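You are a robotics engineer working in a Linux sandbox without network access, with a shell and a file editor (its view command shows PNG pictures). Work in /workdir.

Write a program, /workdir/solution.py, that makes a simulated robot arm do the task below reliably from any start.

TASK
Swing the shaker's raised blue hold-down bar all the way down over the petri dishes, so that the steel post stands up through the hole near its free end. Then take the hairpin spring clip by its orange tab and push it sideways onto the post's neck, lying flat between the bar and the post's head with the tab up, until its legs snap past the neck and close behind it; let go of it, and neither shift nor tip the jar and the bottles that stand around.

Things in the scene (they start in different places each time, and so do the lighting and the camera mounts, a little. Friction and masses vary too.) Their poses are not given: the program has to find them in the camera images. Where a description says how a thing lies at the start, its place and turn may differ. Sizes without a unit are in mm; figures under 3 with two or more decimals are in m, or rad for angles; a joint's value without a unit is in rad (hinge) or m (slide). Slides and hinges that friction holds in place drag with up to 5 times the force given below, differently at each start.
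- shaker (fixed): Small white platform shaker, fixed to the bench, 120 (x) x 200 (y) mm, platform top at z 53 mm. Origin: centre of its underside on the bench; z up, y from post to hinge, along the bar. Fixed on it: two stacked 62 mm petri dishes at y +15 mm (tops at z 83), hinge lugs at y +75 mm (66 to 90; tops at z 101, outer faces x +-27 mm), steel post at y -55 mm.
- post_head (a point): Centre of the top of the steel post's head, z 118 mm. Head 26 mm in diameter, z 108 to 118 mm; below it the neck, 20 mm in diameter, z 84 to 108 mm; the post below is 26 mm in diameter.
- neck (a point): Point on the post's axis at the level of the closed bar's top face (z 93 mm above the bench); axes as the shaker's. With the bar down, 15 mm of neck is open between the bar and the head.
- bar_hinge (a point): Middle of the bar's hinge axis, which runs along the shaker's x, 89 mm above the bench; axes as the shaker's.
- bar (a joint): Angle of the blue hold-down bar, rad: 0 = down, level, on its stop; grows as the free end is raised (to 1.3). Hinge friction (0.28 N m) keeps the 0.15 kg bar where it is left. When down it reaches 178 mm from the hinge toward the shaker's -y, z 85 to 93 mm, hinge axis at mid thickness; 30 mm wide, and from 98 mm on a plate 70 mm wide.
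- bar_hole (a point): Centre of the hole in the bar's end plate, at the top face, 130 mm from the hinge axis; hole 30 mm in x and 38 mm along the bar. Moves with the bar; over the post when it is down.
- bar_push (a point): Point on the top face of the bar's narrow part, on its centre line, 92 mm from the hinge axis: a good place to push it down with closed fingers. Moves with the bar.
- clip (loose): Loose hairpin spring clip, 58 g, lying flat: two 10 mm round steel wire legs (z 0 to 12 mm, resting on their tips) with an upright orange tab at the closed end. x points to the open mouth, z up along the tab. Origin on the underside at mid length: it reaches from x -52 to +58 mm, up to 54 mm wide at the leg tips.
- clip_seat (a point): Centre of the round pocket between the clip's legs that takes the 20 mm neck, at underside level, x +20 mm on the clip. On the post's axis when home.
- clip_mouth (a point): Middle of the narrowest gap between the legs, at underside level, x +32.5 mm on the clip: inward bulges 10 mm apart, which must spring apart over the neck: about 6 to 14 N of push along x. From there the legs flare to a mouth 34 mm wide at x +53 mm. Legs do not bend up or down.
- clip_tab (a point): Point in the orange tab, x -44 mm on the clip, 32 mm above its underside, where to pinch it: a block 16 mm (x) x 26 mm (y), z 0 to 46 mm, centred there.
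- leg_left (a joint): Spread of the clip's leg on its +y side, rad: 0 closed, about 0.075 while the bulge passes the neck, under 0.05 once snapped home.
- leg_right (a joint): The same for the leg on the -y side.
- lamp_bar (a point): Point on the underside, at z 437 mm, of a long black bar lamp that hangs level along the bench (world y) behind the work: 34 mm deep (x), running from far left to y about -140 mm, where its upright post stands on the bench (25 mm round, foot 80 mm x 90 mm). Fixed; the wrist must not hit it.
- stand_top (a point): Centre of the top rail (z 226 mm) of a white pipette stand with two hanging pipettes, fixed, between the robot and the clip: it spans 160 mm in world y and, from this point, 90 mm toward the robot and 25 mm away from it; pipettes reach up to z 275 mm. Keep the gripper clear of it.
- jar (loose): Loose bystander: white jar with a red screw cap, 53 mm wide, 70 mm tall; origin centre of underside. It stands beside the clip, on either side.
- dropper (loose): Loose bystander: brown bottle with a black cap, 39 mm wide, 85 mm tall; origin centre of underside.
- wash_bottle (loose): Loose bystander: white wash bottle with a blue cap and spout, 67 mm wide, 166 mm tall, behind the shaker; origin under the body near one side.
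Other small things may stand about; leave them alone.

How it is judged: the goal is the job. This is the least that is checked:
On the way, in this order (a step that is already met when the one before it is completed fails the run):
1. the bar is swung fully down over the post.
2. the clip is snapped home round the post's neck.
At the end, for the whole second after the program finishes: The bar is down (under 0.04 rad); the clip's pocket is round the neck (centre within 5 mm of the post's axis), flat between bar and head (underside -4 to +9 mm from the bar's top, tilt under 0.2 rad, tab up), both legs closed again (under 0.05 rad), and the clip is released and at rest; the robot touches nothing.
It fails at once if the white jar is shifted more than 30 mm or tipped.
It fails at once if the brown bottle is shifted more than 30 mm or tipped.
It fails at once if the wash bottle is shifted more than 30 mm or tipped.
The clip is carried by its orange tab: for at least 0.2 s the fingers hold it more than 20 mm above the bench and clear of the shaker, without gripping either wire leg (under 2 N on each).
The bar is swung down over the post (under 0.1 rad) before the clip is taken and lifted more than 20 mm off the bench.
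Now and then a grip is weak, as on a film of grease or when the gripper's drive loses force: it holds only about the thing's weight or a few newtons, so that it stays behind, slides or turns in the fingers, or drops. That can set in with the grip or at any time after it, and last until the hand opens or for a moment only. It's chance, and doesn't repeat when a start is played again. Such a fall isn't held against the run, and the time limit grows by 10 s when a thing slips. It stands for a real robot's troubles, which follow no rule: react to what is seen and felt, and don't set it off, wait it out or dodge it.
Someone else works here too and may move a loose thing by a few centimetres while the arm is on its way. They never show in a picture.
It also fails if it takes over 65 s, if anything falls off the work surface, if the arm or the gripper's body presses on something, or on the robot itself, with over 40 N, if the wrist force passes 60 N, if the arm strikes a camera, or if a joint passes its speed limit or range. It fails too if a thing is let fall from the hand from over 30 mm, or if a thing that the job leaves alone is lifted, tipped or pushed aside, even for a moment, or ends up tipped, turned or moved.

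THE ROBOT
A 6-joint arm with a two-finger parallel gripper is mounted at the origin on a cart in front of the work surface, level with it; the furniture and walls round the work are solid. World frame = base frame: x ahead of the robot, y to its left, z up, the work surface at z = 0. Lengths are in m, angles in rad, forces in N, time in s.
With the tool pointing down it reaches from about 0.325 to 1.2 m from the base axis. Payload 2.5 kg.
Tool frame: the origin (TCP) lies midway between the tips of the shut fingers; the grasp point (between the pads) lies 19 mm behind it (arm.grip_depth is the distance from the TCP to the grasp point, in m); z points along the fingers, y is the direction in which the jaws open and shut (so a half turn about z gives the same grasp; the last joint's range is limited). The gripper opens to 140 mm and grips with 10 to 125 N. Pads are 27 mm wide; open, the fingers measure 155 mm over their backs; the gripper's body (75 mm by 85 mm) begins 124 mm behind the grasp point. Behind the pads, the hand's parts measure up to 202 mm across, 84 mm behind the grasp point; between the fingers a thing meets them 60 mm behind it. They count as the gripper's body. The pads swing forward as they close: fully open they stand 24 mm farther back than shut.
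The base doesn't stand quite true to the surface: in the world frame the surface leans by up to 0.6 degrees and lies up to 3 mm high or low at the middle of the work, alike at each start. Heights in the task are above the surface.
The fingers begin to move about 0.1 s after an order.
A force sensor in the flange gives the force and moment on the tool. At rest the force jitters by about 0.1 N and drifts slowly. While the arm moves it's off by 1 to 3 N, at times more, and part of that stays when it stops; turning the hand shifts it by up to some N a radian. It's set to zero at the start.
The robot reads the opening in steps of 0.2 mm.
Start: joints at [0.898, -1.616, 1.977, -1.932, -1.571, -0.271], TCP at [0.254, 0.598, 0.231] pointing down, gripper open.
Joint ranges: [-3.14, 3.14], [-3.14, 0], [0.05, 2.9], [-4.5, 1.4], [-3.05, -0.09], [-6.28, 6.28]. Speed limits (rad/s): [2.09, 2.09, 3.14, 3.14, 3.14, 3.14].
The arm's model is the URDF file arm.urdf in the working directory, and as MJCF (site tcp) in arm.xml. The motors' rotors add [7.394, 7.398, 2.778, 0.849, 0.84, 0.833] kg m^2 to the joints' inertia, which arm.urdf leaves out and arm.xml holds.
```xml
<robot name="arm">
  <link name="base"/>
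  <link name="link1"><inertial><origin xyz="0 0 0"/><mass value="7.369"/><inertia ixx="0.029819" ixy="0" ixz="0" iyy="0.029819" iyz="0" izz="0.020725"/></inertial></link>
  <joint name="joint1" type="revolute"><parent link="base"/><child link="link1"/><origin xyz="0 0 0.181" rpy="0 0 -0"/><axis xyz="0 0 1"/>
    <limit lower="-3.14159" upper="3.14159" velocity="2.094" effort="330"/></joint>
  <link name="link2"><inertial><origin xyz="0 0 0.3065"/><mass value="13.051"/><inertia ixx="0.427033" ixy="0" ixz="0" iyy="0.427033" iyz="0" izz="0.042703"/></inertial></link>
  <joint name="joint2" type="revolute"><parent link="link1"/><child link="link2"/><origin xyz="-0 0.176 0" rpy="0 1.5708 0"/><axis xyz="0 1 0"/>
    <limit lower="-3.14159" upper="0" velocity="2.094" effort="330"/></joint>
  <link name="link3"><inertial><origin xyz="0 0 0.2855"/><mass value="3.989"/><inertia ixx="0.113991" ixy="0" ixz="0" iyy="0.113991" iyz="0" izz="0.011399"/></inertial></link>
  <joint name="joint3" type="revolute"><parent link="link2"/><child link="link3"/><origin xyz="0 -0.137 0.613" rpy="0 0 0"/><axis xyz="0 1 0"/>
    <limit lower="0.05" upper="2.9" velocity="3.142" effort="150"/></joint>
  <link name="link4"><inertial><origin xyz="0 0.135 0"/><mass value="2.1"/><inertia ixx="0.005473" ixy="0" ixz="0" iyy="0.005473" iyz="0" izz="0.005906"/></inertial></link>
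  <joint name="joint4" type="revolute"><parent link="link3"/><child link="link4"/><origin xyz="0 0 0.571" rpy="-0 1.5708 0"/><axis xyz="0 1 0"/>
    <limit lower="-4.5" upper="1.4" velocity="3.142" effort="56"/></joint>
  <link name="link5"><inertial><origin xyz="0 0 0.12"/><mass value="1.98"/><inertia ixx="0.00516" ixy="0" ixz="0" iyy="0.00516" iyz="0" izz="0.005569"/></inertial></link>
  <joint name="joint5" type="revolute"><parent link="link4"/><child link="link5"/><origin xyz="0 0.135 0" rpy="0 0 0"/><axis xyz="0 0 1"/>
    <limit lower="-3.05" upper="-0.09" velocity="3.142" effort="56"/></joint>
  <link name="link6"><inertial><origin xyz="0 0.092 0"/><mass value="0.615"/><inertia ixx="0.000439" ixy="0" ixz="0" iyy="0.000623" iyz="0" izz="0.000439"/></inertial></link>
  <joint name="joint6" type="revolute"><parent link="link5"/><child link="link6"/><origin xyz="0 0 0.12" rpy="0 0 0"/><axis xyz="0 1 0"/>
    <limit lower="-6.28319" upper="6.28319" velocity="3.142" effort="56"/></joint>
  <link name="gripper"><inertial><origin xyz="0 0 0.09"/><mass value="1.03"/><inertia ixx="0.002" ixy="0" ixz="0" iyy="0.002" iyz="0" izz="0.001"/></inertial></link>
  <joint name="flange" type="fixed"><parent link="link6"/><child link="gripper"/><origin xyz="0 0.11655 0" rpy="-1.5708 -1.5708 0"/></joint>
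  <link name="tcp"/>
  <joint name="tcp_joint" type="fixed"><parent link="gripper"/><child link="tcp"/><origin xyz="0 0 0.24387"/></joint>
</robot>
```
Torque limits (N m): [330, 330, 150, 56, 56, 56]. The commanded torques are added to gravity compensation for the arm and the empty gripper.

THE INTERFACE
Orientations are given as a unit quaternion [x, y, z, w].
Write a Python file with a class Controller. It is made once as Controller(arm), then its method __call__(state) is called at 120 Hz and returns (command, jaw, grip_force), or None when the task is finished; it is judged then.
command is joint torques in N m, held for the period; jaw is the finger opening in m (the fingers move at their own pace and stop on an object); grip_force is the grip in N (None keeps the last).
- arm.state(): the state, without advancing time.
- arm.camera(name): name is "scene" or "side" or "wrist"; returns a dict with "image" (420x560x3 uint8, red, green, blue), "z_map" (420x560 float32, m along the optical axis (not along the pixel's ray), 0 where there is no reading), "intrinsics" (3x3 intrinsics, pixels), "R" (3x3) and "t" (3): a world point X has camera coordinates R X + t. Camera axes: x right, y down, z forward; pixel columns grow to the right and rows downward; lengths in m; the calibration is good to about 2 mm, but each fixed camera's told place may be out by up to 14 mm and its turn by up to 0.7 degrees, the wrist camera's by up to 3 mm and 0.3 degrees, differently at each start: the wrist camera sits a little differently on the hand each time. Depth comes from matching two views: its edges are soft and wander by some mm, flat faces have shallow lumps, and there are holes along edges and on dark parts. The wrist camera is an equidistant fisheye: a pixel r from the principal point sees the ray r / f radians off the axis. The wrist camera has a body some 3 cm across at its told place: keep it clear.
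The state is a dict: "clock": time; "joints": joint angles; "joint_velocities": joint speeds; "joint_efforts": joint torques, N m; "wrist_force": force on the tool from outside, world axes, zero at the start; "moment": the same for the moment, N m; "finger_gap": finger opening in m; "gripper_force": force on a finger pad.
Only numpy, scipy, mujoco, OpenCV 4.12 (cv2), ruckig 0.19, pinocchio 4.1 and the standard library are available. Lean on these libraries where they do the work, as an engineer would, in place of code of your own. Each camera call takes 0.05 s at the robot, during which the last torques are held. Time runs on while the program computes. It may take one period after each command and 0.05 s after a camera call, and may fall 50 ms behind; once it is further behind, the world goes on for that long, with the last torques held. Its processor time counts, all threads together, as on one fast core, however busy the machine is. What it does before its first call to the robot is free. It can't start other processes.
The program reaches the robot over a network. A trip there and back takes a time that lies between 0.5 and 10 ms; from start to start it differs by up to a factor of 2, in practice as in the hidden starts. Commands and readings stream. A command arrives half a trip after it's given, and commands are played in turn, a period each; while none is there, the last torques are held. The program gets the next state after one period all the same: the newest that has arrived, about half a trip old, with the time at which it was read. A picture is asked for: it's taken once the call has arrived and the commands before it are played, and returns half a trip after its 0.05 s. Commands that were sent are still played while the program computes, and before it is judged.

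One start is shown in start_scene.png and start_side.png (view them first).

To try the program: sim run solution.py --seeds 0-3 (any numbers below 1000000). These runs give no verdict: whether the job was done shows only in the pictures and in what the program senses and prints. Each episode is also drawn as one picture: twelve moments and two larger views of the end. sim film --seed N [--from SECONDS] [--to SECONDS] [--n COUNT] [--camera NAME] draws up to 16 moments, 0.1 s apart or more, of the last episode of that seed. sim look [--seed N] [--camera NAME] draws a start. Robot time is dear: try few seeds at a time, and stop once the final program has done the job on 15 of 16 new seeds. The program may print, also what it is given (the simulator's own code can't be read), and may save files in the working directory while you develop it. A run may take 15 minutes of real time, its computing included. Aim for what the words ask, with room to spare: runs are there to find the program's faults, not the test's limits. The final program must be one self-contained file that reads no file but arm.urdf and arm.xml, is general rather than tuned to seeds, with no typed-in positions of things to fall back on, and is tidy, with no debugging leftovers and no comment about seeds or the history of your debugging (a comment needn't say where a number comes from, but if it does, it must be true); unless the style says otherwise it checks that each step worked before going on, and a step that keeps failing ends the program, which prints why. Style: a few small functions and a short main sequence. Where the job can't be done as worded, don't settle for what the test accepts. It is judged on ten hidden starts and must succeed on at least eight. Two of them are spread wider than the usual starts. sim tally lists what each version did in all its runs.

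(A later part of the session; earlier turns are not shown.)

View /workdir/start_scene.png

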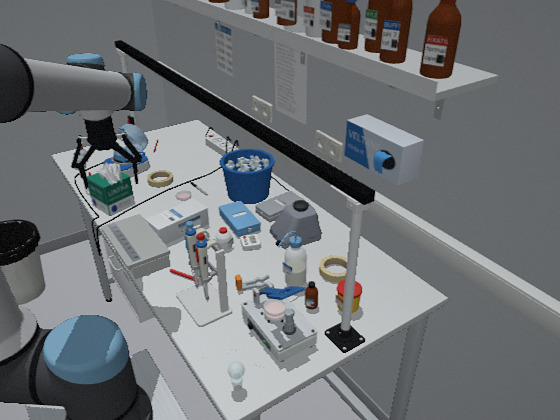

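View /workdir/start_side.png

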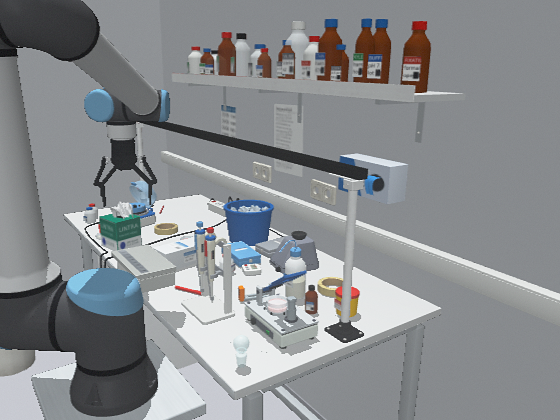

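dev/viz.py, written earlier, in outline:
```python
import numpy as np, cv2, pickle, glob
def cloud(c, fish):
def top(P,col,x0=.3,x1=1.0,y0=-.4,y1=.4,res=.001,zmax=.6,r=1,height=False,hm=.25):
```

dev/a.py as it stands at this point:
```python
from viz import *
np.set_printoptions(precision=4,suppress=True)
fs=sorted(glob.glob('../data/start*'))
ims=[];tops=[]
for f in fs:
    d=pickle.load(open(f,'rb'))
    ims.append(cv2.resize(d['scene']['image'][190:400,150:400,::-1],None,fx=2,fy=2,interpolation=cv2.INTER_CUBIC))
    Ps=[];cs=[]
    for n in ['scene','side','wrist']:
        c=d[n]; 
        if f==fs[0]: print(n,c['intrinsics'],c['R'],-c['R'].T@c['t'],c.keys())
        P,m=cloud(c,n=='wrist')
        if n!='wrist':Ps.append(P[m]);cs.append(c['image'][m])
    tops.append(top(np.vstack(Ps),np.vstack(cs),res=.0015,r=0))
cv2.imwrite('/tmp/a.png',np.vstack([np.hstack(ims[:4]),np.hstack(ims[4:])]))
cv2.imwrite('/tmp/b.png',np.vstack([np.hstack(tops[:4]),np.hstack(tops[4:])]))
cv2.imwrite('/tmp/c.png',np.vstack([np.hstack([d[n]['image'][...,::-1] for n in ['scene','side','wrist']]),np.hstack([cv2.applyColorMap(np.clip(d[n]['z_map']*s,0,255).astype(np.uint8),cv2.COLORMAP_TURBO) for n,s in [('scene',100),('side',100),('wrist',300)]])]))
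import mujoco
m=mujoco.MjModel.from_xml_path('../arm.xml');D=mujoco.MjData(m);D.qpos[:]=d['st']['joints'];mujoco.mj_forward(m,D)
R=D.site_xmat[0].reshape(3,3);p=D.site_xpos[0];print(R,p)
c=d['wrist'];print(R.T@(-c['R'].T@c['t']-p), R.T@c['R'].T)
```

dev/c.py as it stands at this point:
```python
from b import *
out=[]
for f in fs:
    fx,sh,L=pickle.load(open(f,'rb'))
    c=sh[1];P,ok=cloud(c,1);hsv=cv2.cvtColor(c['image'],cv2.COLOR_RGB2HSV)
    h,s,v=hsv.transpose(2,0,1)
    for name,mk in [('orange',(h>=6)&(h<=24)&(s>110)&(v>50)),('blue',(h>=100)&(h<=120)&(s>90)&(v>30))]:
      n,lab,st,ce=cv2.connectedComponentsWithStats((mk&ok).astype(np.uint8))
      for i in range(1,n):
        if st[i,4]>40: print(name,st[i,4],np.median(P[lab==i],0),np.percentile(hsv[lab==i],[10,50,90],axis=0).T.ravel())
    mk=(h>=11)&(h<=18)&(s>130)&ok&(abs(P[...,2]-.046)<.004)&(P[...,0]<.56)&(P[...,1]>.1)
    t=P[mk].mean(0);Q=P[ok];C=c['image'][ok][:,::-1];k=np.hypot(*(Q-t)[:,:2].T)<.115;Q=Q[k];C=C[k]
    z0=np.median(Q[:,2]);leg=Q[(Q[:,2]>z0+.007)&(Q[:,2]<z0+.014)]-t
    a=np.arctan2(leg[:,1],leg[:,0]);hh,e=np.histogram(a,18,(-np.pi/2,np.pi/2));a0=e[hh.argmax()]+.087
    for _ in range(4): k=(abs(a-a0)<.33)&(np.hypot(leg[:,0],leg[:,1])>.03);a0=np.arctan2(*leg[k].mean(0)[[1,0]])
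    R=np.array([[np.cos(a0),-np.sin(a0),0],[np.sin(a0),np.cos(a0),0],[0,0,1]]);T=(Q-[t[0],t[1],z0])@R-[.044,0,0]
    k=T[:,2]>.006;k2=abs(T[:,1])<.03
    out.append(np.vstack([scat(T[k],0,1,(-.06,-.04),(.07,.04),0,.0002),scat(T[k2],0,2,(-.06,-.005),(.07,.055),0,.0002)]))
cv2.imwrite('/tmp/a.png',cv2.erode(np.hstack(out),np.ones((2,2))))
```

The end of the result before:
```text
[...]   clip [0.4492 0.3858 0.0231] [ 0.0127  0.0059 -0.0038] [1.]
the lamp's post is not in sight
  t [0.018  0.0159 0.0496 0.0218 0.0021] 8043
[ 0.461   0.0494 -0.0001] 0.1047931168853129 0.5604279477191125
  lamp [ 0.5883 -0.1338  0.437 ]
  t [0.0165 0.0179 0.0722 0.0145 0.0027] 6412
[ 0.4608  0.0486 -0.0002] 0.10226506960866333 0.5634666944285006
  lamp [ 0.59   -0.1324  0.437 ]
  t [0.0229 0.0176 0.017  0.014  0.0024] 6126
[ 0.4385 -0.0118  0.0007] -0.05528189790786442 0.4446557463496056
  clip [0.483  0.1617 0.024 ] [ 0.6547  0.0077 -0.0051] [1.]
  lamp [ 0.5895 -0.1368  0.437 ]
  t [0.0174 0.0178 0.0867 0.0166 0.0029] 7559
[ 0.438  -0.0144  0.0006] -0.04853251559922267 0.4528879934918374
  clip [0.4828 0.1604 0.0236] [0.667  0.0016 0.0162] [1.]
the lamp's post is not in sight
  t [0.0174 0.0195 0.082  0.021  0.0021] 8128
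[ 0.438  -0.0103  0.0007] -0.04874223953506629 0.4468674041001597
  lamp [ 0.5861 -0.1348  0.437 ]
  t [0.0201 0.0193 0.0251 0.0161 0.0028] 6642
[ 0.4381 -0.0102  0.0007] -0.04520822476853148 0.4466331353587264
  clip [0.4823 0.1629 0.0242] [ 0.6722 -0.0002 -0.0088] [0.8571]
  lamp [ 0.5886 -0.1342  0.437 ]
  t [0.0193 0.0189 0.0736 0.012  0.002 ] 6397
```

```bash
cd /workdir; cat > dev/tail.py <<'E'

# ---- development logging
import pickle, time, zlib, sys
np.set_printoptions(precision=4, suppress=True, linewidth=200)
_C = Controller
_LOG = dict(rows=[], shots=[]); _R = []
def _wrap(name, show):
    f = globals()[name]
    def g(*a, **k):
        r = f(*a, **k); print(f"  {_R[0].state['clock']:.1f} {name}", show(r, *a)); return r
    globals()[name] = g
_e = lambda T: None if T is None else np.r_[apply(T, TAB), Rotation.from_matrix(T[:3, :3]).as_euler('ZYX')]
_wrap('find_clip', lambda r, v, *a: r is not None and (_e(r), 'hand', _e(np.linalg.inv(_R[0].hand()) @ r), round(float(clip_score(v, r[None])[0]), 2)))
_wrap('find_shaker', lambda r, *a: (r[0][:3, 3], round(float(heading(r[0])), 3), round(float(r[1]), 3)))
_wrap('find_neck', lambda r, *a: r)
_wrap('grasp_pose', lambda r, *a: r)
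_wrap('is_home', lambda r, v, s, c: (r, local(s, apply(c, SEAT)) - local(s, find_neck(v, s))))
class _Arm:
    def __init__(s, arm): s.a = arm; s.grip_depth = arm.grip_depth
    def camera(s, n):
        c = s.a.camera(n); _LOG['shots'].append((n, _R[0].state, _R[0].pose, c)); return c
class Controller(_C):
    def __init__(s, arm):
        super().__init__(_Arm(arm)); _R.append(s.robot); s.name = f'data/run_{time.time():.3f}.pkl'; print(s.name); s.n = 0
    def __call__(s, st):
        r = super().__call__(st); b = s.robot
        _LOG['rows'].append(np.r_[st['clock'], b.pose, b.hand()[:3, 3], st['wrist_force'], st['finger_gap'], st['gripper_force'], st['joint_velocities'], b.q - st['joints']])
        if r is None: pickle.dump(_LOG, open(s.name, 'wb'))
        return r
E
cat > dev/go.sh <<'E'
cd /workdir; cat solution.py dev/tail.py > dev/logged.py; sim run dev/logged.py --seeds $1
E
sh dev/go.sh 0-2
```

```text
seed 0: ran (27.83 s, 0.54 s of it while the program computed)
  peaks (forces smoothed over 0.04 s; joint_speed as a share of its limit): {'wrist_N': 25.82, 'joint_speed': 0.35}
  printed:
    data/run_1799221219.313.pkl
      3.8 find_shaker (array([ 0.4656, -0.0056,  0.0023]), -0.292, 0.839)
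      9.5 find_shaker (array([ 0.4661, -0.0055,  0.0021]), -0.297, -0.005)
      11.7 find_clip (array([0.4613, 0.1751, 0.0257, 0.3115, 0.0032, 0.0109]), 'hand', array([ 0.0402, -0.0495, -0.2943,  0.3119,  0.0034,  0.0108]), 1.0)
      11.7 grasp_pose [0.4605 0.1747 0.018  0.3115 0.05  ]
      13.4 find_clip (array([ 0.4632,  0.175 ,  0.0246,  0.302 ,  0.0022, -0.0021]), 'hand', array([ 0.0056, -0.0006, -0.0529, -0.0092, -0.0484, -0.0019]), 1.0)
      15.7 find_clip (array([ 0.4638,  0.1737,  0.0385,  0.3024,  0.0059, -0.0031]), 'hand', array([ 0.0007, -0.0015,  0.0068,  0.0003, -0.0441, -0.0031]), 1.0)
      16.5 find_clip (array([ 0.464 ,  0.1729,  0.0836,  0.3191,  0.0084, -0.0043]), 'hand', array([ 0.0005, -0.0022,  0.0066,  0.017 , -0.0409, -0.0049]), 1.0)
      20.9 find_clip (array([ 0.4835,  0.0492,  0.1587, -1.8804, -0.0035,  0.0008]), 'hand', array([ 0.001 , -0.0017,  0.0072,  0.0036, -0.0443,  0.0006]), 1.0)
      20.9 find_neck [ 0.4502 -0.0576  0.0942]
      23.0 find_clip (array([ 0.4822,  0.0455,  0.1174, -1.8668,  0.0025,  0.0051]), 'hand', array([ 0.0011, -0.0017,  0.0073,  0.0045, -0.042 ,  0.0042]), 1.0)
      23.0 find_neck [ 0.45  -0.058  0.094]
      26.4 find_clip (array([ 0.468 ,  0.0025,  0.1174, -1.8656, -0.0002,  0.0029]), 'hand', array([ 0.0045, -0.0023, -0.0536,  0.0066, -0.0421,  0.0019]), 1.0)
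      26.4 find_neck [ 0.4499 -0.0587  0.0943]
      26.4 find_neck [ 0.4499 -0.0587  0.0943]
      26.4 is_home (np.True_, array([-0.0004, -0.0002,  0.0001]))
    done: the bar is down and the clip is home
seed 1: ran (26.07 s, 0.26 s of it while the program computed)
  peaks (forces smoothed over 0.04 s; joint_speed as a share of its limit): {'wrist_N': 24.07, 'joint_speed': 0.34}
  printed:
    data/run_1799221219.447.pkl
      3.7 find_shaker (array([ 0.4607,  0.0495, -0.0002]), 0.107, 0.56)
      8.7 find_shaker (array([ 0.4609,  0.0477, -0.0003]), 0.107, -0.005)
      10.6 find_clip (array([ 0.4487,  0.3855,  0.0235,  0.0148,  0.0089, -0.0108]), 'hand', array([ 0.0176,  0.1078, -0.2965,  0.0153,  0.0089, -0.0109]), 1.0)
      10.6 grasp_pose [0.4488 0.3856 0.0157 0.0149 0.    ]
      12.2 find_clip (array([0.4498, 0.3845, 0.0233, 0.0282, 0.0055, 0.0095]), 'hand', array([ 0.0009, -0.0011, -0.0525,  0.0132,  0.0056,  0.0095]), 1.0)
      14.4 find_clip (array([ 0.45  ,  0.3854,  0.0377,  0.0159,  0.0056, -0.0046]), 'hand', array([ 0.0003,  0.001 ,  0.0073, -0.0121,  0.0054, -0.0047]), 1.0)
      15.3 find_clip (array([0.4499, 0.3851, 0.0825, 0.0224, 0.0076, 0.0007]), 'hand', array([ 0.    ,  0.0007,  0.007 , -0.0057,  0.0075,  0.0008]), 1.0)
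      19.3 find_clip (array([ 0.4541,  0.1053,  0.156 , -1.4584,  0.0016,  0.0044]), 'hand', array([ 0.    ,  0.0001,  0.0075, -0.0004,  0.0093,  0.0044]), 1.0)
      19.3 find_neck [ 0.4665 -0.0065  0.0925]
      21.4 find_clip (array([ 0.4562,  0.1007,  0.116 , -1.4756, -0.0023, -0.0089]), 'hand', array([ 0.0003,  0.0011,  0.0074, -0.0122,  0.0071, -0.0095]), 1.0)
      21.4 find_neck [ 0.4665 -0.0066  0.0925]
      24.7 find_clip (array([ 0.4581,  0.057 ,  0.1158, -1.4426,  0.005 ,  0.0085]), 'hand', array([-0.0003, -0.0006, -0.0534,  0.0092,  0.012 ,  0.0086]), 0.96)
      24.7 find_neck [ 0.467  -0.0075  0.0926]
      24.7 find_neck [ 0.467  -0.0075  0.0926]
      24.7 is_home (np.True_, array([-0.0004,  0.0013, -0.0001]))
    done: the bar is down and the clip is home
seed 2: ran (27.35 s, 0.31 s of it while the program computed)
  peaks (forces smoothed over 0.04 s; joint_speed as a share of its limit): {'wrist_N': 24.02, 'joint_speed': 0.35}; upsets: ['clip was moved 19 mm at 12.0 s']
  printed:
    data/run_1799221219.086.pkl
      3.8 find_shaker (array([ 0.4449, -0.0031, -0.002 ]), -0.256, 0.726)
      9.0 find_shaker (array([ 0.4461, -0.0025, -0.0019]), -0.272, -0.003)
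      11.1 find_clip (array([ 0.4854,  0.3432,  0.0212, -0.5862,  0.0112, -0.025 ]), 'hand', array([ 0.0632,  0.1156, -0.2989, -0.5859,  0.0112, -0.0251]), 1.0)
      11.1 grasp_pose [ 0.4857  0.3433  0.0134 -0.5859  0.    ]
      12.9 find_clip (array([ 0.501 ,  0.3367,  0.0216, -0.5885,  0.0034, -0.001 ]), 'hand', array([ 0.0166,  0.0033, -0.0515, -0.0028,  0.003 , -0.0003]), 1.0)
      12.9 grasp_pose [ 0.501   0.3367  0.0138 -0.5885  0.    ]
      13.6 find_clip (array([ 0.5012,  0.3374,  0.0217, -0.5942,  0.0047, -0.0188]), 'hand', array([-0.0005,  0.0006, -0.0522, -0.0055,  0.0049, -0.0189]), 1.0)
      15.8 find_clip (array([ 0.4999,  0.3352,  0.0357, -0.5842,  0.0083, -0.0041]), 'hand', array([ 0.0001, -0.0028,  0.0068,  0.0097,  0.0084, -0.0042]), 1.0)
      16.6 find_clip (array([ 0.5   ,  0.3361,  0.0808, -0.5905,  0.0111, -0.011 ]), 'hand', array([-0.0006, -0.0021,  0.0066,  0.0036,  0.0118, -0.0115]), 1.0)
      20.5 find_clip (array([ 0.4625,  0.0524,  0.1548, -1.8463, -0.004 , -0.0041]), 'hand', array([ 0.0001, -0.0015,  0.0073, -0.0003,  0.0078, -0.0042]), 1.0)
      20.5 find_neck [ 0.4327 -0.0555  0.0913]
      22.6 find_clip (array([ 0.4611,  0.0488,  0.1147, -1.8282, -0.0001,  0.0062]), 'hand', array([ 0.0001, -0.0024,  0.0074,  0.0141,  0.0076,  0.0059]), 1.0)
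      22.6 find_neck [ 0.4326 -0.0558  0.0914]
      26.0 find_clip (array([ 0.4499,  0.0058,  0.1143, -1.8461,  0.0021, -0.0147]), 'hand', array([-0.0004, -0.0023, -0.0539,  0.0103,  0.0098, -0.0152]), 1.0)
      26.0 find_neck [ 0.4325 -0.0569  0.0912]
      26.0 find_neck [ 0.4325 -0.0569  0.0912]
      26.0 is_home (np.True_, array([-0.0007,  0.0012, -0.    ]))
    done: the bar is down and the clip is home
seed 0 drawn, picture: /workdir/pics/film_15_0.png
seed 1 drawn, picture: /workdir/pics/film_15_1.png
seed 2 drawn, picture: /workdir/pics/film_15_2.png
3 run
```

```bash
cd /workdir/dev; cat > show.py <<'E'
import sys
from viz import *
D=pickle.load(open('../'+sys.argv[1],'rb'));L=np.array(D['rows']);t=L[:,0]
if len(sys.argv)>2: L=L[(t>float(sys.argv[2]))&(t<float(sys.argv[3]))];t=L[:,0]
cv2.imwrite('/tmp/b.png',plot(t,[L[:,6:9],L[:,4:6],(L[:,1:4]-L[:,6:9])*1e3,L[:,9:12],L[:,12],L[:,13],L[:,14:20]],['p','yaw lean','err mm','F','gap','gf','qd']))
ims=[]
for n,st,p,c in D['shots']:
    if n=='wrist' and t[0]<st['clock']<t[-1]:
        im=c['image'][...,::-1].copy();cv2.putText(im,f"{st['clock']:.1f}",(5,20),0,.7,(0,255,255),2);ims.append(im)
while len(ims)%4: ims.append(ims[0]*0)
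cv2.imwrite('/tmp/a.png',np.vstack([np.hstack(ims[i:i+4]) for i in range(0,len(ims),4)]))
E
python show.py data/run_1799221219.313.pkl
```

View /tmp/a.png

View /tmp/b.png

View /workdir/pics/film_15_0.png

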